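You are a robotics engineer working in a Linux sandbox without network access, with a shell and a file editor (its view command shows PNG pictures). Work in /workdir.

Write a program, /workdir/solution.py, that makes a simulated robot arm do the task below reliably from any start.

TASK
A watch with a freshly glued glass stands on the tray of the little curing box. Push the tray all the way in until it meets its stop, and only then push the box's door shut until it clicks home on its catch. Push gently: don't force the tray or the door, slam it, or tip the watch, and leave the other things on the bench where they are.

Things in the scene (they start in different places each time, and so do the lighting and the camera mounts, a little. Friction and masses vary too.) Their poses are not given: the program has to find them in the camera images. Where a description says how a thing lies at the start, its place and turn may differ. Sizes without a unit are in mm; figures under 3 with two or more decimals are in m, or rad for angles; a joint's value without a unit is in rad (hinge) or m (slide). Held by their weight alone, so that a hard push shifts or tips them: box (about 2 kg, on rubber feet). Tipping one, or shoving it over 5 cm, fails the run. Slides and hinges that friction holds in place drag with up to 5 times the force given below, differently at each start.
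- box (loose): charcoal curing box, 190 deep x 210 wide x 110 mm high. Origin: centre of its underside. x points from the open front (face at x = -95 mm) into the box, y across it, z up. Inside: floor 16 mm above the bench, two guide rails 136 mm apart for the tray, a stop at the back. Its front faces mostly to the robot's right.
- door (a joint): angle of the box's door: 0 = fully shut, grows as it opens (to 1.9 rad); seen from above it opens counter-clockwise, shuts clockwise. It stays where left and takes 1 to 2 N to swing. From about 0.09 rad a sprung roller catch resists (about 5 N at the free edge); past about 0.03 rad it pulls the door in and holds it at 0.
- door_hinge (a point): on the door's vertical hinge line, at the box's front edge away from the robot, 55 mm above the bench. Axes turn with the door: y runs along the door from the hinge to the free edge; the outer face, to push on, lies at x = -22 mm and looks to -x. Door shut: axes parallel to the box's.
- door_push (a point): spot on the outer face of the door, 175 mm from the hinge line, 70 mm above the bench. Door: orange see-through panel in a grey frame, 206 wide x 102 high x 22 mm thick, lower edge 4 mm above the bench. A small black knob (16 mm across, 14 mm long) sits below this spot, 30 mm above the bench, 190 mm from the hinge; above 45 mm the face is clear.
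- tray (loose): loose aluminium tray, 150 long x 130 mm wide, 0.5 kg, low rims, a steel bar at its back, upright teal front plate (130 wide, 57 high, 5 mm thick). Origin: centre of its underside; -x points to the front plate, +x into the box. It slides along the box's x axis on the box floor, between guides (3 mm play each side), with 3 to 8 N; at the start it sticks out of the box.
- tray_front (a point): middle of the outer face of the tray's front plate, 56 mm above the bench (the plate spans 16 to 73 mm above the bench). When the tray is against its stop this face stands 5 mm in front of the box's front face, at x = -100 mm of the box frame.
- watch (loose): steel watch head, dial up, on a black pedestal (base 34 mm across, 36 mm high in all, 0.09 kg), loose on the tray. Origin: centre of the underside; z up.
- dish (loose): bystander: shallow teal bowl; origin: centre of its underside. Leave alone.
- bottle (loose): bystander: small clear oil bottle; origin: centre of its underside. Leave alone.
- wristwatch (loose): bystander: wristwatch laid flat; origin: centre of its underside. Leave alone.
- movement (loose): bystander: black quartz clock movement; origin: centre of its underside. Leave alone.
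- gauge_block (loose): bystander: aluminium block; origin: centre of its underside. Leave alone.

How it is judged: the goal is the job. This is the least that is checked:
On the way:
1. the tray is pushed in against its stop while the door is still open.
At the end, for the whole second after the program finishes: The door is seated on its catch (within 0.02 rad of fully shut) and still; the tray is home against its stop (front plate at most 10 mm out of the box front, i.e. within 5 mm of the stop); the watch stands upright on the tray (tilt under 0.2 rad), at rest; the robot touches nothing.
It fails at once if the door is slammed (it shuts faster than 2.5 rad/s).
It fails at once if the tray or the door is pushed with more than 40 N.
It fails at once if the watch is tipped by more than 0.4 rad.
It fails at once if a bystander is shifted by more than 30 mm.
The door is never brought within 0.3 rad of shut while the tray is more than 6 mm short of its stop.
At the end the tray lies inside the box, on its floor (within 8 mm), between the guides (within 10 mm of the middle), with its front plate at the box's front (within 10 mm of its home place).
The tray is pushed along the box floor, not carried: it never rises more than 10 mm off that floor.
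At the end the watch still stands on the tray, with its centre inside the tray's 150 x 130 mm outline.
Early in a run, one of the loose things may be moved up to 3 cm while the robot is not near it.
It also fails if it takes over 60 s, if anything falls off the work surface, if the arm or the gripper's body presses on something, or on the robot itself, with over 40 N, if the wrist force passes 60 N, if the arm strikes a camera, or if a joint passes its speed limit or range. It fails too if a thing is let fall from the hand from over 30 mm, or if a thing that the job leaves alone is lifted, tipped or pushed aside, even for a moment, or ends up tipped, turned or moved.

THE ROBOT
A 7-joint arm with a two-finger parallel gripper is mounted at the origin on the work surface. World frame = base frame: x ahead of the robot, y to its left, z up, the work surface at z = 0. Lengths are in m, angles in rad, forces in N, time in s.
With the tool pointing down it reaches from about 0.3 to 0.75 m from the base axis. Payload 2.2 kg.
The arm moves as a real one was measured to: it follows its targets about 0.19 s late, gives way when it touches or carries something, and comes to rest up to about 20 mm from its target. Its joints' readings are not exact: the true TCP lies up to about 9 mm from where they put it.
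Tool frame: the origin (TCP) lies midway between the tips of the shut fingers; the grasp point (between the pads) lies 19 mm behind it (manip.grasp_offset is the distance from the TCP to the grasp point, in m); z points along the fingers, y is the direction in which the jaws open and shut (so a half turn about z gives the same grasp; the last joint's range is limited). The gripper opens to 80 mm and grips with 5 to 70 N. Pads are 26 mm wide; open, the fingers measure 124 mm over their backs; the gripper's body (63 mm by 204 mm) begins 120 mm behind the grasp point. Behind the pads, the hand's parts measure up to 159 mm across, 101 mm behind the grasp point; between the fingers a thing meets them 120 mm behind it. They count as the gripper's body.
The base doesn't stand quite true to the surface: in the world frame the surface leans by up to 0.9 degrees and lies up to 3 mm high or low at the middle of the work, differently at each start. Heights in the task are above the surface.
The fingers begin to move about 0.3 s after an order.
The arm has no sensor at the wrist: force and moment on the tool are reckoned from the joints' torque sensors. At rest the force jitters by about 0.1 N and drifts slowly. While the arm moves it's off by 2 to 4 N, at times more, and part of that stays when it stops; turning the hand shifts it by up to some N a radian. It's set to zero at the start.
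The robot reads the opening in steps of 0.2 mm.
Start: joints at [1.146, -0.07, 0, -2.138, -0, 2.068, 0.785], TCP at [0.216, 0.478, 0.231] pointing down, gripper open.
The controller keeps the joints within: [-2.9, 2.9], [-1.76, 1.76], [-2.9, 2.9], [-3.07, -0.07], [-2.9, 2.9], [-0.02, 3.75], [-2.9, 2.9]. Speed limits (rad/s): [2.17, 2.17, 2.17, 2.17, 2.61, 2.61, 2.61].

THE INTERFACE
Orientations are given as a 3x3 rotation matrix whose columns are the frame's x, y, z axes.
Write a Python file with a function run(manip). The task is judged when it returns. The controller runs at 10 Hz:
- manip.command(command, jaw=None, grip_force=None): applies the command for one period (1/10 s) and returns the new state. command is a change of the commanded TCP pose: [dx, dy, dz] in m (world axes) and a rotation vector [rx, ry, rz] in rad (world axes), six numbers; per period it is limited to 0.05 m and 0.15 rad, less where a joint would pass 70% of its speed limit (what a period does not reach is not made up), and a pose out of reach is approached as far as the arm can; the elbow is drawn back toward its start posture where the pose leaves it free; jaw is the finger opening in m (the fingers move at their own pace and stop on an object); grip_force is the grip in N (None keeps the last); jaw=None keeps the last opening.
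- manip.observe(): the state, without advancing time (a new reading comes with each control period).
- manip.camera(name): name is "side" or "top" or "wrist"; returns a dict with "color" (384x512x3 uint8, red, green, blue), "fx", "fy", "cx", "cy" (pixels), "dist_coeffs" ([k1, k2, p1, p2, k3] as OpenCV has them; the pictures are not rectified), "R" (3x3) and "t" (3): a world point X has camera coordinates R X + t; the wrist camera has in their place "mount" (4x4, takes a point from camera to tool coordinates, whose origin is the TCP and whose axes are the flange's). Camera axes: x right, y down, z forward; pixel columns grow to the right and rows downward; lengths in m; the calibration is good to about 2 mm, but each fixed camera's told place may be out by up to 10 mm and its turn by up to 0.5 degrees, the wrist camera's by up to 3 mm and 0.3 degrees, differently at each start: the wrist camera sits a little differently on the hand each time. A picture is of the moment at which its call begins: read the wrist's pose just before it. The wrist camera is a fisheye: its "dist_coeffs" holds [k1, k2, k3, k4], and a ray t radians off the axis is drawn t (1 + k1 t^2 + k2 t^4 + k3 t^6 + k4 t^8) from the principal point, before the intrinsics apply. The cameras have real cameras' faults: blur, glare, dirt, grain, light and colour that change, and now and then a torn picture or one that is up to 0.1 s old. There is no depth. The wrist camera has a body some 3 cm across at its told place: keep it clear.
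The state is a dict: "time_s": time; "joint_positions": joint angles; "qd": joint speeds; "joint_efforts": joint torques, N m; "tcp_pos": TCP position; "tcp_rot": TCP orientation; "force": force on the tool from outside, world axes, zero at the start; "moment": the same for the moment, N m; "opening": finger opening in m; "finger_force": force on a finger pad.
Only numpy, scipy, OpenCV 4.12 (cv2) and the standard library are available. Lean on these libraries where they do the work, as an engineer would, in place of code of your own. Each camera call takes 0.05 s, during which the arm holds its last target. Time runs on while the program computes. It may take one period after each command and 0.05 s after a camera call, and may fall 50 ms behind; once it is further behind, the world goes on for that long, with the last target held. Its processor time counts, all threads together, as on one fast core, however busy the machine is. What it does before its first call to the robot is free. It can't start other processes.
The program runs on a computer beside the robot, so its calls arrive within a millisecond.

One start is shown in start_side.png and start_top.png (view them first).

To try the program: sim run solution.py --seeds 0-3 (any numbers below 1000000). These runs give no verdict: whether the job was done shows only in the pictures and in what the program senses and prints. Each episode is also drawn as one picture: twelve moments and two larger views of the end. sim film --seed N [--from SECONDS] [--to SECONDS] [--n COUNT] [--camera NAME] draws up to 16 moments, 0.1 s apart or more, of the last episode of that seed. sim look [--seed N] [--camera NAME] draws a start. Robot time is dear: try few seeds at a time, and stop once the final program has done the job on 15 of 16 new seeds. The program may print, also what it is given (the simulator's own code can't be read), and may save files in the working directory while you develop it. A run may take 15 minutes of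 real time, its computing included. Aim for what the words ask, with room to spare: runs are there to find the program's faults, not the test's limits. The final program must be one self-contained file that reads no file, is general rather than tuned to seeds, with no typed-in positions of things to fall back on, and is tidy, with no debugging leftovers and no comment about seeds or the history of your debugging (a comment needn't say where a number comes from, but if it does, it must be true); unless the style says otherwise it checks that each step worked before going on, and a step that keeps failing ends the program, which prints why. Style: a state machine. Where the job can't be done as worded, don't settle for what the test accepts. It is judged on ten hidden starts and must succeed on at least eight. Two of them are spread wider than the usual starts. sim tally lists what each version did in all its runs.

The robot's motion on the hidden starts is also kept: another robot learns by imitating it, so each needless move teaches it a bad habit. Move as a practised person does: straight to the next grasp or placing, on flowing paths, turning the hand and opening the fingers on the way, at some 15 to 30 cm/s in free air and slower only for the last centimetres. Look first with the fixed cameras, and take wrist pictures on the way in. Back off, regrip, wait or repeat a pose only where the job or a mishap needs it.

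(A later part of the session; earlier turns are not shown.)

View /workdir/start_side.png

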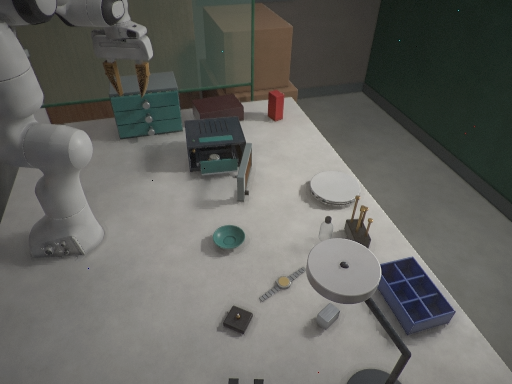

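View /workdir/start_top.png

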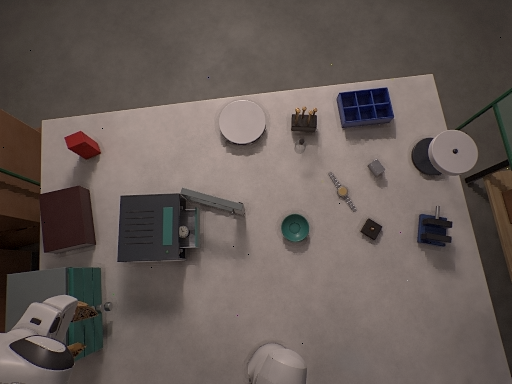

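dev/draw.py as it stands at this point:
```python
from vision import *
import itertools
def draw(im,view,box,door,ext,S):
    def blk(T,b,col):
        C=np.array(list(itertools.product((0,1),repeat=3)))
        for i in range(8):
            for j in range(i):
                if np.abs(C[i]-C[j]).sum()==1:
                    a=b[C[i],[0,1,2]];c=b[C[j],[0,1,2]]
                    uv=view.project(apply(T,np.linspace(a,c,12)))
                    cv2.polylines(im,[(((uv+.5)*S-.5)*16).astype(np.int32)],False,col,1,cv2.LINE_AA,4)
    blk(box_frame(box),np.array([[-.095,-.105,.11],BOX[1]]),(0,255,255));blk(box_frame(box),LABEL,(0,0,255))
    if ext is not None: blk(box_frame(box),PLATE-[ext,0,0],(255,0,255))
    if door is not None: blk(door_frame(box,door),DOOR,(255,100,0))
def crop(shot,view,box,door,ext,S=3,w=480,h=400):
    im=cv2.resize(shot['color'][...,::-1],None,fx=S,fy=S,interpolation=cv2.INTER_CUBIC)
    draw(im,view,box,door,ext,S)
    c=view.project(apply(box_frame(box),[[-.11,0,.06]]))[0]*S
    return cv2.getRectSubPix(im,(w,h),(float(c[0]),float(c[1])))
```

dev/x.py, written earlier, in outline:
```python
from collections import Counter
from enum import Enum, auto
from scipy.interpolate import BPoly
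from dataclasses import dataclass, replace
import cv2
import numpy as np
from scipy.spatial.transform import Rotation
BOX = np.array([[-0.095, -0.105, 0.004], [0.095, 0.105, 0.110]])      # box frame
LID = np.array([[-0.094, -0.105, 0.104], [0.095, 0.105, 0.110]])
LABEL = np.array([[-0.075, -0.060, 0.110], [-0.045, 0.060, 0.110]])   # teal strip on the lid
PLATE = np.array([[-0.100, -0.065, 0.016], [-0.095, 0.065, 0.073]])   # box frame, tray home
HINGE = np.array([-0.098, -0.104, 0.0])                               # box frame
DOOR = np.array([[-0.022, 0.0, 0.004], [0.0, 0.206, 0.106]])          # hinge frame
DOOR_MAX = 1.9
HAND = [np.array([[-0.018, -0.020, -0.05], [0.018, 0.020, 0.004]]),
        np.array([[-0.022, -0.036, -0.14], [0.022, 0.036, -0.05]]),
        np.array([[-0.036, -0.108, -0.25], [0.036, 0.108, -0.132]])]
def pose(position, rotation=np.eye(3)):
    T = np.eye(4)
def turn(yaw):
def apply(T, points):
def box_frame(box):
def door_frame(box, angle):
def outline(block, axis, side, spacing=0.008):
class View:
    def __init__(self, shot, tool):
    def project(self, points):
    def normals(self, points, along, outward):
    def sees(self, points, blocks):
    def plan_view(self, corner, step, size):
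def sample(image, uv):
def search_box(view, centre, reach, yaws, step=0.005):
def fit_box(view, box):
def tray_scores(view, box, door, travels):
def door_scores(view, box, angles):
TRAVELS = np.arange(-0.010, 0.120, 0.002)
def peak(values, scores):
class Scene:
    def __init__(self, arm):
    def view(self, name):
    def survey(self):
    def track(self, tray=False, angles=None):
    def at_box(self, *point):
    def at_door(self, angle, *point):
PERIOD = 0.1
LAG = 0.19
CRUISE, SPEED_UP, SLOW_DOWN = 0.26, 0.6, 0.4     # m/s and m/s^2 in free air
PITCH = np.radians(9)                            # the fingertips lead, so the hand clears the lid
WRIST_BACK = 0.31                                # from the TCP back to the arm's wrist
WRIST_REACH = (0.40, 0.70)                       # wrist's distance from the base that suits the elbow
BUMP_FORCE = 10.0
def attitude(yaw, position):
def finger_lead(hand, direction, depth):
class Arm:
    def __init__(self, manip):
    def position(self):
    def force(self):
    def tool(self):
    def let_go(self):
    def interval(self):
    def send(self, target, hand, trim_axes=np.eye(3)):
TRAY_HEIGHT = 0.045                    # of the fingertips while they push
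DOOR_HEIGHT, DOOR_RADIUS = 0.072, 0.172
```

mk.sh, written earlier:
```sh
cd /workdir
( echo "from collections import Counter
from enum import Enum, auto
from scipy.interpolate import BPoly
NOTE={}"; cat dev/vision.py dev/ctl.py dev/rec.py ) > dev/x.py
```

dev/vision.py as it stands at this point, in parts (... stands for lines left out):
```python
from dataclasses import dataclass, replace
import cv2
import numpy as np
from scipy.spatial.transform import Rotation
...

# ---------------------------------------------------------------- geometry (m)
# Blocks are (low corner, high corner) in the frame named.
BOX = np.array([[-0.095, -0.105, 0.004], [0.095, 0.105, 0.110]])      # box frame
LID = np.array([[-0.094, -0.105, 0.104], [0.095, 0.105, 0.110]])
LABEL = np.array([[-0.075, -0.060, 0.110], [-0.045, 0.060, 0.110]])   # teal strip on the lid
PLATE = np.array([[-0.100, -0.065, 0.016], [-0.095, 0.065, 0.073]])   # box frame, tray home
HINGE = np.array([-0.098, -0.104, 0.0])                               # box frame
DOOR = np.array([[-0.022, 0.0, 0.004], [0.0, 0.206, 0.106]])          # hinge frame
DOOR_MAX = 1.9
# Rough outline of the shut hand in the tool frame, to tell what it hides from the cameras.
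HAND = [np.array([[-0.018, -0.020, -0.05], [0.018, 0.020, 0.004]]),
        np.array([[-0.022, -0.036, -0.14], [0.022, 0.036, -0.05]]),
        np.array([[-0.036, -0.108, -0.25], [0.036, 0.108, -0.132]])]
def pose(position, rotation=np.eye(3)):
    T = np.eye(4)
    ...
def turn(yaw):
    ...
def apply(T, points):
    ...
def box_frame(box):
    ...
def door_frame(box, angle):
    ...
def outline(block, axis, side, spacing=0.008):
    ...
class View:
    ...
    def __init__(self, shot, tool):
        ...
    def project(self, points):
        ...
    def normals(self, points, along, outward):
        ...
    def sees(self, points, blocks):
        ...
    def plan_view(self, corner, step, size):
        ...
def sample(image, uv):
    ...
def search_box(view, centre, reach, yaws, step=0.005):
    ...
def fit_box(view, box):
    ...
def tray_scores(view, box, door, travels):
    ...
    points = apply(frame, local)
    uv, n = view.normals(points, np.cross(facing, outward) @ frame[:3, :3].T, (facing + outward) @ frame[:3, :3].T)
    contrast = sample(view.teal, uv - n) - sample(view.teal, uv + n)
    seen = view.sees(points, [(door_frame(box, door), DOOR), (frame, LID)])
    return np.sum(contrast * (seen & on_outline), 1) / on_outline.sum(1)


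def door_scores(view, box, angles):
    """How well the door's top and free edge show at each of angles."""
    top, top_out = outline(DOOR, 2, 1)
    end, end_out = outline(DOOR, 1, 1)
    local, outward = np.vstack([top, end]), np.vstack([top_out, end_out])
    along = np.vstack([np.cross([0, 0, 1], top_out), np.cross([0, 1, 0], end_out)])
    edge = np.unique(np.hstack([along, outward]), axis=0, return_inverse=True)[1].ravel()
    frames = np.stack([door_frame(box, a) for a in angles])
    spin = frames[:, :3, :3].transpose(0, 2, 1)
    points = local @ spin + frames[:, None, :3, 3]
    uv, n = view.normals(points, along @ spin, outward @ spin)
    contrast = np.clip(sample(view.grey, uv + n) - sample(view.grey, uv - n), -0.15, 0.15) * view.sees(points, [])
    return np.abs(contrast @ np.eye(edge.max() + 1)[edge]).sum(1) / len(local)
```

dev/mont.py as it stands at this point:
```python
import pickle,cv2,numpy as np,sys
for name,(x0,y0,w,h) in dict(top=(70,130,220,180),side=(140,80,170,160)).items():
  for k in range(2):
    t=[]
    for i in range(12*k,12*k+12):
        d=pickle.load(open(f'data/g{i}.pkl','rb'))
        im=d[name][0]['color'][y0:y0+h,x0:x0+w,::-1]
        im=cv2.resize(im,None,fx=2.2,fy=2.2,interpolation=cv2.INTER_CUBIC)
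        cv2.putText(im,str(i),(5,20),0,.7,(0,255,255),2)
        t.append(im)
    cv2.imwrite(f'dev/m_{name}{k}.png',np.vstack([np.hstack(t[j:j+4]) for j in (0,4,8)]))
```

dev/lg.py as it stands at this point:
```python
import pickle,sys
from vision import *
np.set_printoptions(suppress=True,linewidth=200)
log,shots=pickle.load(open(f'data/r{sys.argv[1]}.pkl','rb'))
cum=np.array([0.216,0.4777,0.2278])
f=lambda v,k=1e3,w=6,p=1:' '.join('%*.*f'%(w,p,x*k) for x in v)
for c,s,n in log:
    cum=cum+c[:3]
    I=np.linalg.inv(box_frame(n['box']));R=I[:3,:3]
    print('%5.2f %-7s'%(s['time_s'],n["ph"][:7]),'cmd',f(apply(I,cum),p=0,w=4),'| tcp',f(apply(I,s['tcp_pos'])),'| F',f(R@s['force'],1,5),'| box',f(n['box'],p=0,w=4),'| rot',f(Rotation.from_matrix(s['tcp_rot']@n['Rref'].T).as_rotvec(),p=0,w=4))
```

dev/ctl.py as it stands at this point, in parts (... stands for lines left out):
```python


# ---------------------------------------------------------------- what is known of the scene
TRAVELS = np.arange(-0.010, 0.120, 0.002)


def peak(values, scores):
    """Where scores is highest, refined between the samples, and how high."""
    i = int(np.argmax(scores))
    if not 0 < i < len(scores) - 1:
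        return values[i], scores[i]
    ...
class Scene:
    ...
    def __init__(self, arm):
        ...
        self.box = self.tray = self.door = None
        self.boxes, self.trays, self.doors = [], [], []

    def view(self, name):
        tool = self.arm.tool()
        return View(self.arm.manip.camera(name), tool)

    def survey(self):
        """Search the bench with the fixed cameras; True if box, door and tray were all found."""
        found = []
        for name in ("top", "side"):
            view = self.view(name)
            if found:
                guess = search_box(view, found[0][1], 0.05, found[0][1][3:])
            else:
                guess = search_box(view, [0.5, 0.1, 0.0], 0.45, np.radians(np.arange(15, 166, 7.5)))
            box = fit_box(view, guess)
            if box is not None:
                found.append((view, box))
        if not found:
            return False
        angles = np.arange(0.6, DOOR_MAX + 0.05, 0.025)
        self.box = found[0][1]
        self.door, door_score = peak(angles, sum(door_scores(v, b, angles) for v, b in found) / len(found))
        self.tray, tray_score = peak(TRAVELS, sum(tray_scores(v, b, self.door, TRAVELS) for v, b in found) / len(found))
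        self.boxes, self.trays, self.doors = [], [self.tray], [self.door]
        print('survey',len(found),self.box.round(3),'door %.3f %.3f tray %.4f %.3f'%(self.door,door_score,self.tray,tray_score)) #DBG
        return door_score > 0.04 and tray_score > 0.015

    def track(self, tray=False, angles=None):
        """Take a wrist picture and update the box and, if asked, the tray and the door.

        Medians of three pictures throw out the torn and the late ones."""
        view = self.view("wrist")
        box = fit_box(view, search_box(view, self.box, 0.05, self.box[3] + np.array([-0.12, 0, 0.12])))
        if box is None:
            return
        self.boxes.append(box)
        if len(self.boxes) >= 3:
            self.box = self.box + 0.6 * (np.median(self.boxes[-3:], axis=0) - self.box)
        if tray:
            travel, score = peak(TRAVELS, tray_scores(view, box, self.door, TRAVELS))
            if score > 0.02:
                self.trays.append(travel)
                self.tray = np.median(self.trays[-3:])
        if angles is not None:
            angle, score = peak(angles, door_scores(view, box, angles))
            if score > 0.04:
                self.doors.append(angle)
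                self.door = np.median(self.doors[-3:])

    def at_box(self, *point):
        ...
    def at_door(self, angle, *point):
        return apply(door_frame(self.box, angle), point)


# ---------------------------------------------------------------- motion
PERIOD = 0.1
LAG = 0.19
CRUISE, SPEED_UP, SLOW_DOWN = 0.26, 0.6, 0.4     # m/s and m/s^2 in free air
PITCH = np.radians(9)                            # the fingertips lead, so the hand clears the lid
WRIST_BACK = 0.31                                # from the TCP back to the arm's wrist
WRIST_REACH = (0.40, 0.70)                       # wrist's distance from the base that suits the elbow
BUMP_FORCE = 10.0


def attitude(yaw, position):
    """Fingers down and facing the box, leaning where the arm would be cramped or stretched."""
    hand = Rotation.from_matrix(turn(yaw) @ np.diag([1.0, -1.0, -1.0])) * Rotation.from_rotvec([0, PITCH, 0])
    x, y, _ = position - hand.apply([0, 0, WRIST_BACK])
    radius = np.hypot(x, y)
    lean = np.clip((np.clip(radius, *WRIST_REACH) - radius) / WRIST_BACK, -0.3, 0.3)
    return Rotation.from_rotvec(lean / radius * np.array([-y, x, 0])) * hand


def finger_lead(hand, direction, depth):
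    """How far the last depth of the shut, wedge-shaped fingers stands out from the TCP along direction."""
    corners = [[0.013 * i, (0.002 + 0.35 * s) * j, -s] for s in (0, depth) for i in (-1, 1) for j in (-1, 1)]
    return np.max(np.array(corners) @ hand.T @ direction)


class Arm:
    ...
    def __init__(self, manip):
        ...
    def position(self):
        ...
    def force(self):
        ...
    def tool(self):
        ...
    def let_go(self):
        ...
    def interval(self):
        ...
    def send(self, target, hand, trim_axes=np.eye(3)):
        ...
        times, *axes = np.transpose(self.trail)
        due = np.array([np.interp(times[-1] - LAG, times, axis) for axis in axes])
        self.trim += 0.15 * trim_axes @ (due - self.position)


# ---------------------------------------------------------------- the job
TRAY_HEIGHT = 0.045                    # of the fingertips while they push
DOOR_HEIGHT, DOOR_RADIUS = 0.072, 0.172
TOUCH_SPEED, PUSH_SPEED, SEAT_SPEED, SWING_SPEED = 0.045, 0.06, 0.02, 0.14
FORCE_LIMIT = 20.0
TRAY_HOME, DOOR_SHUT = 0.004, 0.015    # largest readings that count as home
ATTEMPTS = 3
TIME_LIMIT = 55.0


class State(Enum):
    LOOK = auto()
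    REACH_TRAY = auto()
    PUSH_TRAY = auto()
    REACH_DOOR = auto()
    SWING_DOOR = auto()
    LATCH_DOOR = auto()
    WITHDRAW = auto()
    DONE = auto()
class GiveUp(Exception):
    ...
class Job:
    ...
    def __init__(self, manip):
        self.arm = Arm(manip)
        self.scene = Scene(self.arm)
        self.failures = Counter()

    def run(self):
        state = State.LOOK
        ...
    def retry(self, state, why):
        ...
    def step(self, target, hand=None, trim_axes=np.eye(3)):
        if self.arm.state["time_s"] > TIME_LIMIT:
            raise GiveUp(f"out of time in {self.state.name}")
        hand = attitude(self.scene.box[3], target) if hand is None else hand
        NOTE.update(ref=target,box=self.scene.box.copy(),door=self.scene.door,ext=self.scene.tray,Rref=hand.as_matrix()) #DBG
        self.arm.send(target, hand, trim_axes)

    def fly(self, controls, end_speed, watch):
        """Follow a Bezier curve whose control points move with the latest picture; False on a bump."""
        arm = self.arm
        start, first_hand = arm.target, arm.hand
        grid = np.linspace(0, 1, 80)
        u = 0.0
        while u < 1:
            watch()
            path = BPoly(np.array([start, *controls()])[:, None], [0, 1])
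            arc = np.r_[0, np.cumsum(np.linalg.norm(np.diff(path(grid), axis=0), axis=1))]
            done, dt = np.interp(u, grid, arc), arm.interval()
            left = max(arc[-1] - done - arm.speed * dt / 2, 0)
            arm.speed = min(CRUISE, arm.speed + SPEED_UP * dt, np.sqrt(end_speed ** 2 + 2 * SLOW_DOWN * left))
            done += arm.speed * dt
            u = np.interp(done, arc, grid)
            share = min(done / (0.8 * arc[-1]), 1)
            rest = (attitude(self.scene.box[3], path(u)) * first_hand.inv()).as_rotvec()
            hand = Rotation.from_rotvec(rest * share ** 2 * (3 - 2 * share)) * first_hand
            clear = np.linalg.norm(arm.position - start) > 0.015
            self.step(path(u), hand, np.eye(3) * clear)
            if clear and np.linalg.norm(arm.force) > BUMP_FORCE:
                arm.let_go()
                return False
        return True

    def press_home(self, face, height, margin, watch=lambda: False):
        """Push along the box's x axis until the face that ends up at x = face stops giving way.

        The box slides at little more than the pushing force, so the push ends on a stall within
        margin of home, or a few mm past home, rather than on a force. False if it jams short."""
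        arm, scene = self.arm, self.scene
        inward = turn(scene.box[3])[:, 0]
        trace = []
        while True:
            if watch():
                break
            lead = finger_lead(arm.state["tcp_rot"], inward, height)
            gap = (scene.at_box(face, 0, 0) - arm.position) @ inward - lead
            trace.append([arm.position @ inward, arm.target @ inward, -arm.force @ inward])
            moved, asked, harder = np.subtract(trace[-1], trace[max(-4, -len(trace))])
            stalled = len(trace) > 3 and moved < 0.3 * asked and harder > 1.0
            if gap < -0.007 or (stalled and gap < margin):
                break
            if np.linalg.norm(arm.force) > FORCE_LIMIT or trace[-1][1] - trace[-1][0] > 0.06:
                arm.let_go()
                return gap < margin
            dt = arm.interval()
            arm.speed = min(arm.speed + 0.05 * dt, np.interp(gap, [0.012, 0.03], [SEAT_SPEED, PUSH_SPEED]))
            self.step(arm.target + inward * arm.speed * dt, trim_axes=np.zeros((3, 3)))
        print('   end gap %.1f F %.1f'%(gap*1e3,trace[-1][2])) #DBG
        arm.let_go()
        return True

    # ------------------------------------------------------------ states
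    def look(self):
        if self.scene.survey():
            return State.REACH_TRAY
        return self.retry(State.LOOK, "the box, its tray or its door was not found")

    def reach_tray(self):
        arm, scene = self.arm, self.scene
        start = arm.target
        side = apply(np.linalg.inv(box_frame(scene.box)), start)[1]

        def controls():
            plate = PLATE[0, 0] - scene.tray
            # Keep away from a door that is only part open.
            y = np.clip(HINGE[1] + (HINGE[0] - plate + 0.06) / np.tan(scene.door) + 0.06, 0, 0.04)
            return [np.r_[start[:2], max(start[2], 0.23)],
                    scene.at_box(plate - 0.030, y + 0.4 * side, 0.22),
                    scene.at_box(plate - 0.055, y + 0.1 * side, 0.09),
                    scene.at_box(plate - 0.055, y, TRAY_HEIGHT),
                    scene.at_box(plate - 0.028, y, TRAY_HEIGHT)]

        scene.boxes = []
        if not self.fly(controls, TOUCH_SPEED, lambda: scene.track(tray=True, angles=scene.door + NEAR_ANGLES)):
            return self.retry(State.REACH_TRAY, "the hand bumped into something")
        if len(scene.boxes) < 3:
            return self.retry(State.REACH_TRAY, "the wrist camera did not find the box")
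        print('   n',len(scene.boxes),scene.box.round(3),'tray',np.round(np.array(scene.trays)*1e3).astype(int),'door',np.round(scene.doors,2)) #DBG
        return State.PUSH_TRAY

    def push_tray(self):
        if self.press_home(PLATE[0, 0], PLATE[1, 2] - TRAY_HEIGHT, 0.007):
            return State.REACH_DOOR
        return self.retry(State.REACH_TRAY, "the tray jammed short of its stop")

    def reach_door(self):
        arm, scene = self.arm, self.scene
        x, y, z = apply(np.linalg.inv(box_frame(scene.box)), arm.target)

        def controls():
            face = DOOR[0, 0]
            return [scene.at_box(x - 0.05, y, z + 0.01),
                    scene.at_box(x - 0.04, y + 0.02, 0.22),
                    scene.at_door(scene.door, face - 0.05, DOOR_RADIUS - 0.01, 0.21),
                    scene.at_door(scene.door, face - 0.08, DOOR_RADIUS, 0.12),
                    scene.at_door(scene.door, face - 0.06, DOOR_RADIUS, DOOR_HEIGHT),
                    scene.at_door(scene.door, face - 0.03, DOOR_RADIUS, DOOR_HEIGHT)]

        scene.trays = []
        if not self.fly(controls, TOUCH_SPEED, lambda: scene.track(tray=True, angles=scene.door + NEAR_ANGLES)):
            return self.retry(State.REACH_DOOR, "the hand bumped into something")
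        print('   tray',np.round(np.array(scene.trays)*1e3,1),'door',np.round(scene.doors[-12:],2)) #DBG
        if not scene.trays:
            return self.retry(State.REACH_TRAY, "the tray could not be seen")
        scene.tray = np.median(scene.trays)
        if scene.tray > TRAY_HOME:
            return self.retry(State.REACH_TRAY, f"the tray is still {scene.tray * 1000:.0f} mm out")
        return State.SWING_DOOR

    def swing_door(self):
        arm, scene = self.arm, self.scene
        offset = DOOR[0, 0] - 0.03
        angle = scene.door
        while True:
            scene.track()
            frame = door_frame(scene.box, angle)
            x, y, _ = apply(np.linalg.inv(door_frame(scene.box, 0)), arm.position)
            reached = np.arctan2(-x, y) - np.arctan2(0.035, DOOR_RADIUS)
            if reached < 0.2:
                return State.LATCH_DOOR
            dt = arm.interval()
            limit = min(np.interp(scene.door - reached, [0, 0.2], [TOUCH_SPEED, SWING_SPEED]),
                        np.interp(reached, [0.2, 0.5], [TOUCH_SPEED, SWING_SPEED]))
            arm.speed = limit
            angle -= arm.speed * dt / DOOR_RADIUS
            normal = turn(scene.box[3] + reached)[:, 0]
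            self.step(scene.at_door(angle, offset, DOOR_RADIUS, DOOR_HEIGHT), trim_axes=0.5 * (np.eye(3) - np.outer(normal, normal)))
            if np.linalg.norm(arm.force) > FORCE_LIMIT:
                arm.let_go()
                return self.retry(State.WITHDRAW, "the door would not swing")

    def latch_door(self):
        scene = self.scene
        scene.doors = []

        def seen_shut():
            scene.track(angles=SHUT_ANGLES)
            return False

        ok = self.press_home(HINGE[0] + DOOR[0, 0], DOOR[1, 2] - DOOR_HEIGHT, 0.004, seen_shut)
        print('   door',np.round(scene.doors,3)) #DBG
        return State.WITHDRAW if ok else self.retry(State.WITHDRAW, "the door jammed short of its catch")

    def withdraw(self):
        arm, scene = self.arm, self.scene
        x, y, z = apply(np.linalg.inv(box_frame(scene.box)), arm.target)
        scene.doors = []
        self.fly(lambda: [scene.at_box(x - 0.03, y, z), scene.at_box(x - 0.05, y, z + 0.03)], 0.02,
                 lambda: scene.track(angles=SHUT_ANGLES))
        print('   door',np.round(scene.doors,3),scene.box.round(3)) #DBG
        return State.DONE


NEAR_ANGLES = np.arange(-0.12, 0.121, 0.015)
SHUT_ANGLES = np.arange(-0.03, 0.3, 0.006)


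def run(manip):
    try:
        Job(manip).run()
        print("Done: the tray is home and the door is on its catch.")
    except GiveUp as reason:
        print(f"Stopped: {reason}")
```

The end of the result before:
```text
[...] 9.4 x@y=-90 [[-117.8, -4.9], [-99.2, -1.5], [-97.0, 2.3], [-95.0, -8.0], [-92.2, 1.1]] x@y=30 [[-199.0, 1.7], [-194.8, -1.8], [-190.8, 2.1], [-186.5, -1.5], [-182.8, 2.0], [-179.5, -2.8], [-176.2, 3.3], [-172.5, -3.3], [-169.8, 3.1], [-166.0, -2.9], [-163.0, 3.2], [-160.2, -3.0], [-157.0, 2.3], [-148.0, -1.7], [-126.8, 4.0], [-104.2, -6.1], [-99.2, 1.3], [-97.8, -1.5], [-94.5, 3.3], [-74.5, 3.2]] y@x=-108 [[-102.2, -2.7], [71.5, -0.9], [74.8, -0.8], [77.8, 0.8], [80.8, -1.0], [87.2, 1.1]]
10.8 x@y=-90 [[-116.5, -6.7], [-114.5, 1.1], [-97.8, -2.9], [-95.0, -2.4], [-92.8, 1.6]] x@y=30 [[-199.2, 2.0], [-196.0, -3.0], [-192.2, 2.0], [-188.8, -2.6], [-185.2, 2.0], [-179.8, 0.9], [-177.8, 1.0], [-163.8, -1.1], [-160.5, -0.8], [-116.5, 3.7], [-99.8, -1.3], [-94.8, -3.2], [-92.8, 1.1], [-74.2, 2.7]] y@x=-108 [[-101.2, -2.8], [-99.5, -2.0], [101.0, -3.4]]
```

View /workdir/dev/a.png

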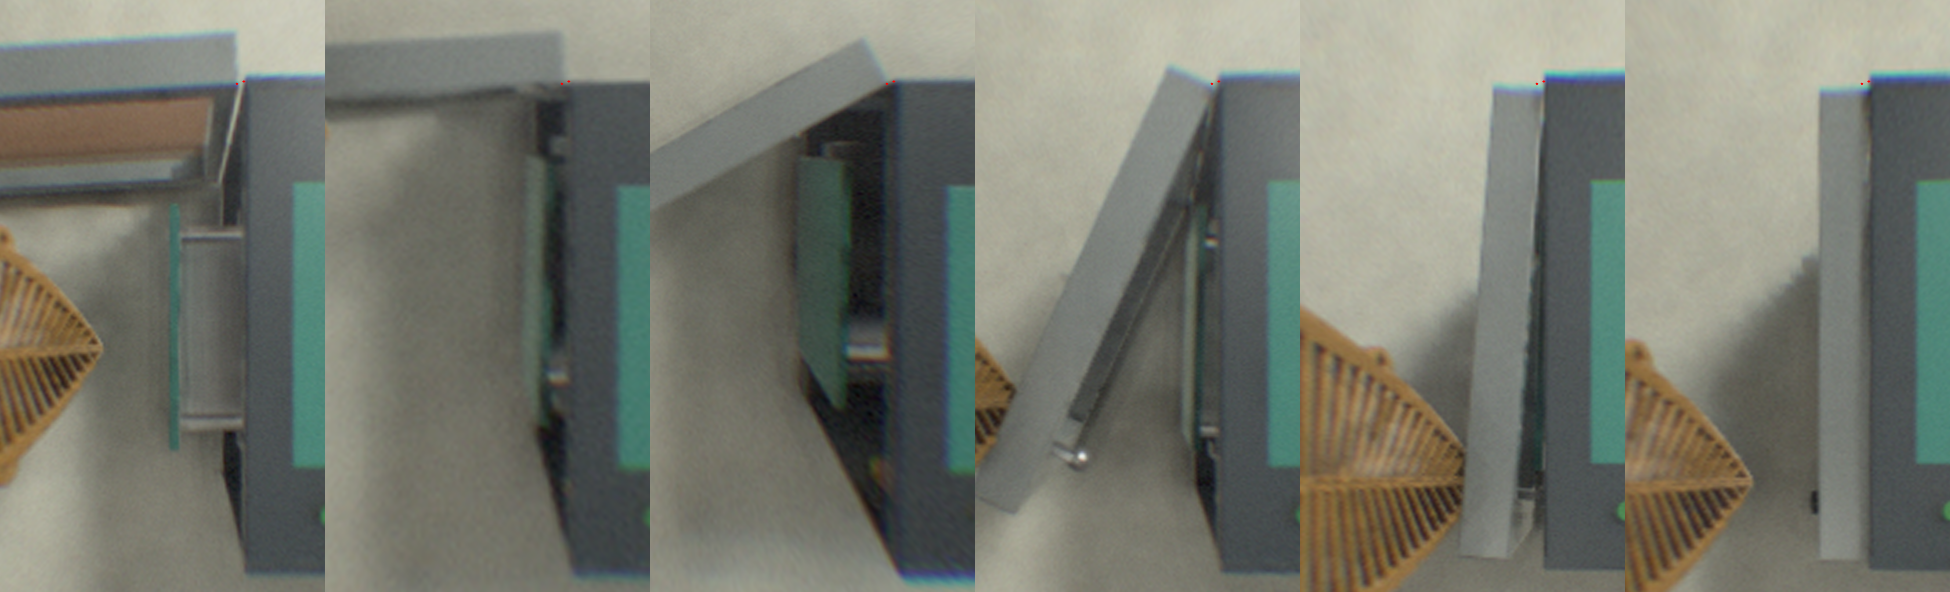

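```bash
cd /workdir; python3 - <<'E'
s=open('dev/vision.py').read()
s=s.replace("[-0.098, -0.104, 0.0])  ","[-0.0955, -0.1035, 0.0])")
b=s.index('def door_scores')
s=s[:b]+'''def door_scores(view, box, angles):
    """How well the two long edges of the door's top show at each of angles.

    Shadows turn the contrast round along an edge, so it is summed in short pieces."""
    pieces, per_piece = 8, 4
    lengthwise = np.linspace(0.02, DOOR[1, 1] - 0.005, pieces * per_piece)
    local = np.array([[x, y, DOOR[1, 2]] for x in DOOR[:, 0] for y in lengthwise])
    frames = np.stack([door_frame(box, angle) for angle in angles])
    points = local @ frames[:, :3, :3].transpose(0, 2, 1) + frames[:, None, :3, 3]
    uv, n = view.normals(points, frames[:, None, :3, 1], frames[:, None, :3, 0])
    contrast = (sample(view.grey, uv + n) - sample(view.grey, uv - n)) * view.sees(points, [])
    strength = np.minimum(np.abs(contrast.reshape(len(angles), 2, pieces, per_piece).mean(-1)), 0.12)
    return np.sqrt(strength.mean(-1).prod(-1))
'''
open('dev/vision.py','w').write(s)
E
cat > dev/t6.py <<'E'
import pickle,sys
from draw import *
np.set_printoptions(suppress=True,linewidth=200,precision=3)
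def two(A,s):
    i=s.argmax();m=np.abs(A-A[i])>.05;j=np.where(m,s,0).argmax();return '%.3f (%.3f) 2nd %.3f (%.3f)'%(A[i],s[i],A[j],s[j])
if len(sys.argv)==1:
  A=np.arange(.6,1.95,.02)
  for i in range(24):
    d=pickle.load(open(f'data/g{i}.pkl','rb'));tool=pose(d['state']['tcp_pos'],d['state']['tcp_rot'])
    v=View(d['top'][0],tool);b=fit_box(v,search_box(v,[.5,.1,0],.4,np.radians(np.arange(15,166,7.5))))
    s=View(d['side'][0],tool);bs=fit_box(s,search_box(s,b,.04,[b[3]]))
    dt=door_scores(v,b,A);ds=door_scores(s,bs,A);print(i,two(A,dt),'|',two(A,ds),'|',two(A,(dt+ds)/2))
else:
  log,shots=pickle.load(open(f'data/r{sys.argv[1]}.pkl','rb'));A=np.arange(-.03,1.95,.006)
  for nm,st,c,n in shots:
    if nm!='wrist' or 'box' not in n: continue
    v=View(c,pose(st['tcp_pos'],st['tcp_rot']));b=fit_box(v,search_box(v,n['box'],.04,[n['box'][3]]))
    if b is None: print(round(st['time_s'],2),'none');continue
    x,y,_=apply(np.linalg.inv(door_frame(b,0)),st['tcp_pos'])
    print('%.2f'%st['time_s'],n['ph'],two(A,door_scores(v,b,A)),'tcp ang %.3f'%(np.arctan2(-x,y)-np.arcsin(min(1,.035/np.hypot(x,y)))))
E
python3 dev/t6.py; python3 dev/t6.py 24956
```

```text
0 1.540 (0.099) 2nd 1.420 (0.058) | 1.620 (0.092) 2nd 1.560 (0.082) | 1.540 (0.089) 2nd 1.600 (0.073)
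1 1.340 (0.109) 2nd 1.040 (0.063) | 1.320 (0.110) 2nd 1.380 (0.085) | 1.340 (0.109) 2nd 1.400 (0.055)
2 1.460 (0.095) 2nd 1.340 (0.061) | 1.500 (0.085) 2nd 1.560 (0.071) | 1.480 (0.084) 2nd 1.540 (0.062)
3 1.260 (0.109) 2nd 1.140 (0.065) | 1.200 (0.109) 2nd 1.520 (0.066) | 1.260 (0.087) 2nd 1.200 (0.082)
4 1.460 (0.092) 2nd 1.340 (0.057) | 1.560 (0.085) 2nd 1.440 (0.082) | 1.460 (0.086) 2nd 1.520 (0.070)
5 1.220 (0.101) 2nd 1.160 (0.063) | 1.320 (0.079) 2nd 1.260 (0.074) | 1.240 (0.083) 2nd 1.340 (0.065)
6 1.620 (0.108) 2nd 1.560 (0.072) | 1.580 (0.105) 2nd 1.720 (0.085) | 1.600 (0.104) 2nd 1.720 (0.073)
7 1.340 (0.105) 2nd 1.200 (0.073) | 1.380 (0.098) 2nd 1.440 (0.074) | 1.360 (0.091) 2nd 1.300 (0.067)
8 1.580 (0.103) 2nd 1.520 (0.069) | 1.540 (0.109) 2nd 1.480 (0.068) | 1.560 (0.103) 2nd 1.500 (0.071)
9 1.500 (0.112) 2nd 1.440 (0.064) | 1.500 (0.118) 2nd 1.440 (0.087) | 1.500 (0.115) 2nd 1.440 (0.076)
10 1.440 (0.096) 2nd 1.380 (0.077) | 1.500 (0.085) 2nd 1.820 (0.078) | 1.440 (0.087) 2nd 1.500 (0.066)
11 1.280 (0.096) 2nd 1.220 (0.064) | 1.340 (0.088) 2nd 1.240 (0.078) | 1.300 (0.084) 2nd 1.240 (0.072)
12 1.340 (0.115) 2nd 1.220 (0.063) | 1.360 (0.095) 2nd 1.420 (0.083) | 1.360 (0.100) 2nd 1.300 (0.068)
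13 1.260 (0.108) 2nd 1.200 (0.077) | 1.320 (0.082) 2nd 1.380 (0.068) | 1.260 (0.076) 2nd 1.320 (0.067)
14 1.480 (0.090) 2nd 1.240 (0.058) | 1.480 (0.113) 2nd 1.420 (0.092) | 1.480 (0.102) 2nd 1.420 (0.067)
15 1.460 (0.111) 2nd 1.400 (0.082) | 1.500 (0.055) 2nd 0.600 (0.052) | 1.460 (0.075) 2nd 1.400 (0.057)
16 1.480 (0.096) 2nd 1.340 (0.065) | 1.480 (0.107) 2nd 1.700 (0.077) | 1.480 (0.101) 2nd 1.340 (0.061)
17 1.280 (0.101) 2nd 1.340 (0.076) | 1.340 (0.107) 2nd 1.400 (0.076) | 1.320 (0.094) 2nd 1.380 (0.066)
18 1.620 (0.082) 2nd 1.540 (0.073) | 1.640 (0.092) 2nd 1.860 (0.073) | 1.620 (0.085) 2nd 1.540 (0.065)
19 1.300 (0.081) 2nd 1.360 (0.070) | 1.360 (0.097) 2nd 1.420 (0.081) | 1.360 (0.083) 2nd 1.300 (0.066)
20 1.360 (0.111) 2nd 1.420 (0.079) | 1.380 (0.099) 2nd 1.640 (0.070) | 1.360 (0.105) 2nd 1.420 (0.070)
21 1.400 (0.120) 2nd 1.260 (0.065) | 1.400 (0.110) 2nd 1.460 (0.087) | 1.400 (0.115) 2nd 1.460 (0.070)
22 1.480 (0.103) 2nd 1.320 (0.061) | 1.500 (0.087) 2nd 1.900 (0.067) | 1.480 (0.091) 2nd 1.540 (0.062)
23 1.480 (0.103) 2nd 1.420 (0.086) | 1.480 (0.096) 2nd 1.540 (0.072) | 1.480 (0.099) 2nd 1.540 (0.061)
0.25 REACH_TRAY -0.018 (0.066) 2nd 0.102 (0.051) tcp ang -0.141
0.40 REACH_TRAY -0.006 (0.063) 2nd 0.234 (0.045) tcp ang -0.140
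0.55 REACH_TRAY -0.012 (0.064) 2nd 0.126 (0.039) tcp ang -0.134
0.70 REACH_TRAY -0.018 (0.070) 2nd 0.096 (0.046) tcp ang -0.125
0.85 REACH_TRAY -0.006 (0.060) 2nd 1.518 (0.043) tcp ang -0.105
1.00 REACH_TRAY -0.006 (0.063) 2nd 1.506 (0.059) tcp ang -0.072
1.15 REACH_TRAY 1.506 (0.073) 2nd 1.560 (0.064) tcp ang -0.022
1.30 REACH_TRAY 1.506 (0.081) 2nd 1.560 (0.064) tcp ang 0.035
1.45 REACH_TRAY 1.518 (0.089) 2nd 1.464 (0.061) tcp ang 0.100
1.60 REACH_TRAY 1.524 (0.090) 2nd 1.470 (0.059) tcp ang 0.172
1.75 REACH_TRAY 1.518 (0.085) 2nd 1.464 (0.051) tcp ang 0.250
1.90 REACH_TRAY 1.506 (0.075) 2nd 1.560 (0.050) tcp ang 0.318
2.05 REACH_TRAY 1.518 (0.071) 2nd 1.464 (0.039) tcp ang 0.349
3.80 REACH_DOOR 1.530 (0.019) 2nd 1.602 (0.017) tcp ang -0.204
3.95 REACH_DOOR 0.006 (0.017) 2nd 1.608 (0.016) tcp ang -0.205
4.10 REACH_DOOR 1.536 (0.022) 2nd 1.482 (0.020) tcp ang -0.169
4.25 REACH_DOOR 1.506 (0.030) 2nd 1.560 (0.027) tcp ang -0.083
4.40 REACH_DOOR 1.524 (0.045) 2nd 1.470 (0.023) tcp ang 0.061
4.55 REACH_DOOR 1.518 (0.048) 2nd 1.464 (0.022) tcp ang 0.286
4.70 REACH_DOOR -0.000 (0.035) 2nd 1.530 (0.033) tcp ang 0.652
4.85 REACH_DOOR 1.524 (0.054) 2nd 0.012 (0.041) tcp ang 1.047
5.00 REACH_DOOR 1.518 (0.046) 2nd 0.018 (0.040) tcp ang 1.359
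5.15 REACH_DOOR 1.530 (0.062) 2nd -0.030 (0.050) tcp ang 1.561
5.30 REACH_DOOR 1.530 (0.064) 2nd -0.006 (0.056) tcp ang 1.662
5.45 REACH_DOOR 1.542 (0.068) 2nd 0.018 (0.057) tcp ang 1.704
5.60 REACH_DOOR 1.536 (0.070) 2nd 0.030 (0.055) tcp ang 1.683
5.75 SWING_DOOR 1.536 (0.069) 2nd 0.030 (0.052) tcp ang 1.657
5.90 SWING_DOOR 1.542 (0.065) 2nd 0.030 (0.053) tcp ang 1.646
6.05 SWING_DOOR 1.536 (0.068) 2nd 0.030 (0.054) tcp ang 1.630
6.20 SWING_DOOR 1.536 (0.067) 2nd 0.030 (0.048) tcp ang 1.608
6.35 SWING_DOOR 1.530 (0.067) 2nd 0.030 (0.049) tcp ang 1.573
6.50 SWING_DOOR 1.530 (0.066) 2nd 0.042 (0.051) tcp ang 1.538
6.65 SWING_DOOR 1.506 (0.063) 2nd 0.036 (0.052) tcp ang 1.510
6.80 SWING_DOOR 1.476 (0.064) 2nd 0.030 (0.056) tcp ang 1.477
6.95 SWING_DOOR 1.440 (0.062) 2nd 0.030 (0.059) tcp ang 1.437
7.10 SWING_DOOR 1.380 (0.066) 2nd 0.030 (0.057) tcp ang 1.375
7.25 SWING_DOOR 1.314 (0.057) 2nd 0.036 (0.051) tcp ang 1.302
7.40 SWING_DOOR 1.212 (0.057) 2nd -0.024 (0.045) tcp ang 1.195
7.55 SWING_DOOR 1.092 (0.055) 2nd -0.030 (0.046) tcp ang 1.081
7.70 SWING_DOOR 0.966 (0.069) 2nd -0.030 (0.050) tcp ang 0.960
7.85 SWING_DOOR 0.816 (0.077) 2nd -0.030 (0.047) tcp ang 0.824
8.00 SWING_DOOR 0.684 (0.086) 2nd 0.024 (0.048) tcp ang 0.691
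8.15 SWING_DOOR 0.558 (0.080) 2nd -0.030 (0.045) tcp ang 0.569
8.30 SWING_DOOR 0.438 (0.083) 2nd 0.048 (0.033) tcp ang 0.450
8.45 SWING_DOOR 0.324 (0.087) 2nd 0.066 (0.038) tcp ang 0.335
8.60 SWING_DOOR 0.234 (0.092) 2nd -0.012 (0.039) tcp ang 0.234
8.75 SWING_DOOR 0.162 (0.086) 2nd -0.006 (0.045) tcp ang 0.157
8.80 LATCH_DOOR 0.144 (0.089) 2nd 0.006 (0.047) tcp ang 0.140
8.95 LATCH_DOOR 0.114 (0.090) 2nd -0.018 (0.039) tcp ang 0.108
9.10 LATCH_DOOR 0.096 (0.092) 2nd 0.042 (0.038) tcp ang 0.087
9.25 LATCH_DOOR 0.072 (0.092) 2nd 0.006 (0.040) tcp ang 0.060
9.40 LATCH_DOOR 0.066 (0.090) 2nd -0.000 (0.041) tcp ang 0.051
9.55 LATCH_DOOR 0.072 (0.091) 2nd 0.018 (0.044) tcp ang 0.049
9.70 LATCH_DOOR 0.066 (0.091) 2nd -0.000 (0.048) tcp ang 0.043
9.85 LATCH_DOOR 0.042 (0.094) 2nd -0.012 (0.049) tcp ang 0.026
10.00 LATCH_DOOR -0.000 (0.092) 2nd 0.054 (0.022) tcp ang -0.012
10.15 LATCH_DOOR -0.000 (0.068) 2nd 0.054 (0.030) tcp ang -0.030
10.20 WITHDRAW -0.000 (0.066) 2nd 0.054 (0.032) tcp ang -0.031
10.35 WITHDRAW -0.000 (0.065) 2nd 0.054 (0.032) tcp ang -0.031
10.50 WITHDRAW -0.000 (0.092) 2nd 0.054 (0.023) tcp ang 0.010
10.65 WITHDRAW -0.000 (0.089) 2nd 0.054 (0.027) tcp ang 0.111
10.80 WITHDRAW -0.000 (0.101) 2nd 0.054 (0.036) tcp ang 0.172
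11.05 WITHDRAW -0.000 (0.105) 2nd 0.054 (0.032) tcp ang 0.218
```

```bash
cd /workdir; python3 - <<'E'
s=open('dev/ctl.py').read()
def sub(a,b,new):
    global s
    i=s.index(a);j=s.index(b,i);s=s[:i]+new+s[j:]
def rep(a,b):
    global s
    assert a in s,a
    s=s.replace(a,b)
rep("TRAVELS = np.arange(-0.010, 0.120, 0.002)\n","""TRAVELS = np.arange(-0.010, 0.120, 0.002)        # how far out the tray may be
OPEN_ANGLES = np.arange(0.6, 1.96, 0.02)         # where the door may stand while the tray is out
ALL_ANGLES = np.arange(-0.03, 1.96, 0.01)
""")
sub("    def survey","    def track",'''    def survey(self):
        """Search the bench with a fixed camera; True once one shows box, door and tray."""
        for name in ("top", "side"):
            view = self.view(name)
            box = fit_box(view, search_box(view, [0.5, 0.1, 0.0], 0.45, np.radians(np.arange(15, 166, 7.5))))
            if box is None:
                continue
            door, door_score = peak(OPEN_ANGLES, door_scores(view, box, OPEN_ANGLES))
            tray, tray_score = peak(TRAVELS, tray_scores(view, box, door, TRAVELS))
            print('survey',name,box.round(3),'door %.3f %.3f tray %.4f %.3f'%(door,door_score,tray,tray_score)) #DBG
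            if door_score > 0.05 and tray_score > 0.02:
                self.box, self.door, self.tray = box, door, tray
                self.trays, self.doors = [tray], [door]
                return True
        return False

''')
rep("if score > 0.04:","if score > 0.055:")
rep("""PITCH = np.radians(9)                            # the fingertips lead, so the hand clears the lid
""","")
rep("(0.40, 0.70)","(0.36, 0.70)")
rep("def attitude(yaw, position)","def attitude(yaw, pitch, position)")
rep("[0, PITCH, 0]","[0, pitch, 0]")
rep("DOOR_HEIGHT, DOOR_RADIUS = 0.072, 0.172","TRAY_PITCH = np.radians(9)             # the tips lead, so that the fingers clear the lid\nDOOR_HEIGHT, DOOR_RADIUS = 0.072, 0.175")
rep("0.045, 0.06, 0.02, 0.14","0.055, 0.06, 0.02, 0.15")
rep("        self.failures = Counter()\n","        self.failures = Counter()\n        self.pitch = TRAY_PITCH\n        self.tray_seen_home = False\n")
rep("attitude(self.scene.box[3], ","attitude(self.scene.box[3], self.pitch, ")
rep("def press_home(self, face, height, margin, watch=lambda: False):","def press_home(self, face, height):")
rep("            if watch():\n                break\n","")
rep("margin of home, or","a few mm of home, or")
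rep("gap < margin","gap < 0.007")
sub("    def reach_tray","def run(manip)",'''    def reach_tray(self):
        arm, scene = self.arm, self.scene
        start = arm.target
        side = max(apply(np.linalg.inv(box_frame(scene.box)), start)[1], 0.05)

        def controls():
            plate = PLATE[0, 0] - scene.tray
            # Push off the middle where a door that is only part open leaves too little room.
            y = np.clip(HINGE[1] + (HINGE[0] - plate + 0.06) / np.tan(scene.door) + 0.06, 0, 0.04)
            return [np.r_[start[:2], 0.23 + 2 * max(0.2 - start[2], 0)],
                    scene.at_box(plate - 0.030, y + 0.4 * side, 0.22),
                    scene.at_box(plate - 0.055, y + 0.1 * side, 0.09),
                    scene.at_box(plate - 0.055, y, TRAY_HEIGHT),
                    scene.at_box(plate - 0.028, y, TRAY_HEIGHT)]

        self.pitch = TRAY_PITCH
        scene.boxes = []
        if not self.fly(controls, TOUCH_SPEED, lambda: scene.track(tray=True, angles=OPEN_ANGLES)):
            return self.retry(State.REACH_TRAY, "the hand bumped into something")
        if len(scene.boxes) < 3:
            return self.retry(State.REACH_TRAY, "the wrist camera did not find the box")
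        print('   n',len(scene.boxes),scene.box.round(3),'tray',np.round(np.array(scene.trays)*1e3).astype(int),'door',np.round(scene.doors,2)) #DBG
        return State.PUSH_TRAY

    def push_tray(self):
        if self.press_home(PLATE[0, 0], PLATE[1, 2] - TRAY_HEIGHT):
            return State.REACH_DOOR
        return self.retry(State.REACH_TRAY, "the tray jammed short of its stop")

    def reach_door(self):
        arm, scene = self.arm, self.scene
        x, y, z = apply(np.linalg.inv(box_frame(scene.box)), arm.target)

        def controls():
            face = DOOR[0, 0]
            return [scene.at_box(x - 0.05, y, z + 0.01),
                    scene.at_box(x - 0.03, y + 0.03, 0.22),
                    scene.at_door(scene.door, face - 0.05, DOOR_RADIUS - 0.01, 0.21),
                    scene.at_door(scene.door, face - 0.08, DOOR_RADIUS, 0.12),
                    scene.at_door(scene.door, face - 0.06, DOOR_RADIUS, DOOR_HEIGHT),
                    scene.at_door(scene.door, face - DOOR_STANDOFF, DOOR_RADIUS, DOOR_HEIGHT)]

        self.pitch = 0.0
        scene.trays = []
        if not self.fly(controls, TOUCH_SPEED, lambda: scene.track(tray=True, angles=scene.door + NEAR_ANGLES)):
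            return self.retry(State.REACH_DOOR, "the hand bumped into something")
        print('   tray',np.round(np.array(scene.trays)*1e3,1),'door',np.round(scene.doors[-5:],2),scene.box.round(3)) #DBG
        if not self.tray_seen_home:
            if not scene.trays:
                return self.retry(State.REACH_TRAY, "the tray could not be seen")
            scene.tray = np.median(scene.trays)
            if scene.tray > TRAY_HOME:
                return self.retry(State.REACH_TRAY, f"the tray is still {scene.tray * 1000:.0f} mm out")
            self.tray_seen_home = True
        return State.SWING_DOOR

    def swing_door(self):
        arm, scene = self.arm, self.scene
        angle = scene.door
        while True:
            scene.track()
            x, y, _ = apply(np.linalg.inv(door_frame(scene.box, 0)), arm.position)
            reached = np.arctan2(-x, y) - np.arctan2(FINGER_HALF_WIDTH - DOOR[0, 0], DOOR_RADIUS)
            if reached < 0.2:
                return State.LATCH_DOOR
            if np.linalg.norm(arm.force) > FORCE_LIMIT or reached - angle > 0.45:
                arm.let_go()
                return self.retry(State.WITHDRAW, "the door would not swing")
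            dt = arm.interval()
            arm.speed = min(arm.speed + 0.12 * dt, np.interp(reached, [0.2, 0.5], [TOUCH_SPEED, SWING_SPEED]))
            angle -= arm.speed * dt / DOOR_RADIUS
            push = turn(scene.box[3] + reached)[:, 0]
            self.step(scene.at_door(angle, DOOR[0, 0] - DOOR_STANDOFF, DOOR_RADIUS, DOOR_HEIGHT),
                      trim_axes=0.5 * (np.eye(3) - np.outer(push, push)))

    def latch_door(self):
        if self.press_home(HINGE[0] + DOOR[0, 0], DOOR[1, 2] - DOOR_HEIGHT):
            return State.WITHDRAW
        return self.retry(State.WITHDRAW, "the door jammed short of its catch")

    def withdraw(self):
        arm, scene = self.arm, self.scene
        x, y, _ = apply(np.linalg.inv(door_frame(scene.box, 0)), arm.position)
        away = 0.045 * -turn(scene.box[3] + np.arctan2(-x, y) - 0.2)[:, 0]
        clear = arm.position + away
        scene.doors = []
        self.fly(lambda: [clear], 0.02, lambda: scene.track(angles=ALL_ANGLES))
        print('   door',np.round(scene.doors,3),scene.box.round(3)) #DBG
        if not scene.doors:
            return self.retry(State.LATCH_DOOR, "the door could not be seen")
        if scene.door < DOOR_SHUT:
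            return State.DONE
        return self.retry(State.LATCH_DOOR if scene.door < 0.25 else State.REACH_DOOR,
                          f"the door is still {scene.door:.2f} rad open")


''')
rep("ALL_ANGLES = np","NEAR_ANGLES = np.arange(-0.15, 0.151, 0.015)     # around the door's last known angle\nALL_ANGLES = np")
rep("FORCE_LIMIT = 20.0","DOOR_STANDOFF = 0.03\nFORCE_LIMIT = 20.0")
rep("[[0.013 * i,","[[FINGER_HALF_WIDTH * i,")
rep("BUMP_FORCE = 10.0","FINGER_HALF_WIDTH = 0.013\nBUMP_FORCE = 10.0")
open('dev/ctl.py','w').write(s)
E
sh dev/mk.sh
cat > dev/t7.py <<'E'
# kinematic dry run (no contact, perfect vision): clearances and joint behaviour
import x as X, kin, numpy as np, io, contextlib
from x import *
np.set_printoptions(suppress=True,linewidth=200,precision=2)
class M:
    def __init__(s): s.qc=kin.Q0.copy();s.q=s.qc.copy();s.q1=s.q.copy();s.t=0;s.log=[];s.sat=0
    def adv(s,n):
        for _ in range(n):
            s.q1+=(s.qc-s.q1)*.01/.08;s.q+=(s.q1-s.q)*.01/.08;s.t+=.01
        s.log.append((NOTE.get('ph'),s.q.copy(),kin.fk(s.q)[0]))
    def observe(s):
        T=kin.fk(s.q)[0];return dict(time_s=s.t,tcp_pos=T[:3,3],tcp_rot=T[:3,:3],force=np.zeros(3))
    def command(s,c,**k):
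        q=kin.step(s.qc,c,.02,.01,3);s.sat+=np.max(np.abs(q-s.qc)/kin.VM)>.0699;s.qc=q;s.adv(5);s.adv(5);return s.observe()
S_=np.array([[.013*i,(.002+.35*s)*j,-s] for s in np.linspace(0,.115,12) for i in(-1,0,1) for j in(-1,0,1)])
def dist(T,F,b):
    p=apply(np.linalg.inv(F)@T,S_);return np.linalg.norm(np.maximum(0,np.maximum(b[0]-p,p-b[1])),axis=1).min()*1e3
def dry(box,door,ext,again=False):
    m=M();j=Job(m);sc=j.scene;cnt=[0]
    def survey(): sc.box,sc.door,sc.tray=np.array(box),door,ext;return True
    def track(**k):
        m.adv(5);sc.boxes.append(0)
        if NOTE['ph']=='REACH_DOOR': sc.trays.append(.02 if again and not j.failures else 0)
        if NOTE['ph']=='WITHDRAW': sc.doors=[0];sc.door=0
    sc.survey=survey;sc.track=track
    with contextlib.redirect_stdout(io.StringIO()): j.run()
    B=box_frame(np.array(box));D=door_frame(np.array(box),door);DD=DOOR+[[0,0,0],[0,0,0]]
    f=lambda ph,F,b:min(dist(T,F,b) for p,q,T in m.log if p==ph)
    ov=[dist(T,D,DOOR) for p,q,T in m.log if p=='REACH_DOOR']
    Q=np.array([l[1] for l in m.log])
    print(np.array(box),door,ext,'| tray: box %.0f plate %.0f door %.0f/%.0f lid %.0f | door: %.0f | T %.1f travel %.1f q3 %.2f q4 %.2f sat %d'%(f('REACH_TRAY',B,BOX),f('REACH_TRAY',B,PLATE-[ext,0,0]),f('REACH_TRAY',D,DD),f('PUSH_TRAY',D,DD),f('PUSH_TRAY',B,LID),min(ov[:-4]),m.t,np.abs(np.diff(Q,axis=0)).sum(),np.abs(Q[:,2]).max(),Q[:,3].min(),m.sat))
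for x,y,w,d,e in [(.527,.3,.85,1.54,.03),(.44,.35,1.23,1.2,.05),(.46,.31,1.2,1.4,.065),(.52,.225,.9,1.5,.025),(.62,.365,1.02,1.25,.03),(.567,.15,1.27,1.4,.03),(.53,.34,1.47,1.3,.05),(.47,.22,.8,1.0,.08),(.45,.27,.7,1.1,.08),(.62,.38,1.55,1.8,.05),(.45,.12,1.3,1.4,.07),(.55,.3,1.7,1.0,.015)]:
    dry([x,y,0,w],d,e)
dry([.527,.3,0,.85],1.54,.02,True);dry([.527,.3,0,1.3],1.1,.02,True)
E
cd dev; OMP_NUM_THREADS=1 python3 t7.py
```

```text
[0.53 0.3  0.   0.85] 1.54 0.03 | tray: box 53 plate 18 door 88/83 lid 7 | door: 19 | T 9.5 travel 10.6 q3 0.71 q4 -2.76 sat 0
[0.44 0.35 0.   1.23] 1.2 0.05 | tray: box 52 plate 13 door 48/46 lid 7 | door: 19 | T 9.3 travel 10.5 q3 0.70 q4 -2.83 sat 0
[0.46 0.31 0.   1.2 ] 1.4 0.065 | tray: box 57 plate 13 door 70/66 lid 5 | door: 25 | T 9.9 travel 12.1 q3 0.79 q4 -2.84 sat 0
[0.52 0.23 0.   0.9 ] 1.5 0.025 | tray: box 41 plate 15 door 84/80 lid 7 | door: 18 | T 9.7 travel 12.4 q3 0.87 q4 -2.83 sat 0
[0.62 0.36 0.   1.02] 1.25 0.03 | tray: box 54 plate 19 door 60/58 lid 7 | door: 20 | T 9.2 travel 8.5 q3 0.46 q4 -2.44 sat 0
[0.57 0.15 0.   1.27] 1.4 0.03 | tray: box 24 plate 8 door 87/81 lid 7 | door: 23 | T 10.0 travel 15.0 q3 1.04 q4 -2.72 sat 2
[0.53 0.34 0.   1.47] 1.3 0.05 | tray: box 45 plate 14 door 61/58 lid 6 | door: 21 | T 9.6 travel 10.9 q3 0.66 q4 -2.56 sat 0
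[0.47 0.22 0.   0.8 ] 1.0 0.08 | tray: box 89 plate 12 door 40/39 lid 7 | door: 17 | T 9.7 travel 9.6 q3 0.65 q4 -2.91 sat 0
[0.45 0.27 0.   0.7 ] 1.1 0.08 | tray: box 90 plate 11 door 52/51 lid 7 | door: 19 | T 9.6 travel 9.0 q3 0.56 q4 -2.89 sat 1
[0.62 0.38 0.   1.55] 1.8 0.05 | tray: box 51 plate 12 door 105/86 lid 7 | door: 12 | T 10.7 travel 10.9 q3 0.49 q4 -2.37 sat 0
[0.45 0.12 0.   1.3 ] 1.4 0.07 | tray: box 37 plate 9 door 68/65 lid 6 | door: 9 | T 10.6 travel 16.8 q3 1.27 q4 -2.84 sat 4
[0.55 0.3  0.   1.7 ] 1.0 0.015 | tray: box 14 plate 12 door 48/47 lid 7 | door: 14 | T 8.9 travel 10.0 q3 0.64 q4 -2.46 sat 0
[0.53 0.3  0.   0.85] 1.54 0.02 | tray: box 43 plate 18 door 11/72 lid 6 | door: 12 | T 15.1 travel 18.2 q3 0.71 q4 -2.76 sat 0
[0.53 0.3  0.   1.3 ] 1.1 0.02 | tray: box 29 plate 14 door 8/34 lid 7 | door: 8 | T 14.5 travel 17.0 q3 0.68 q4 -2.63 sat 0
```

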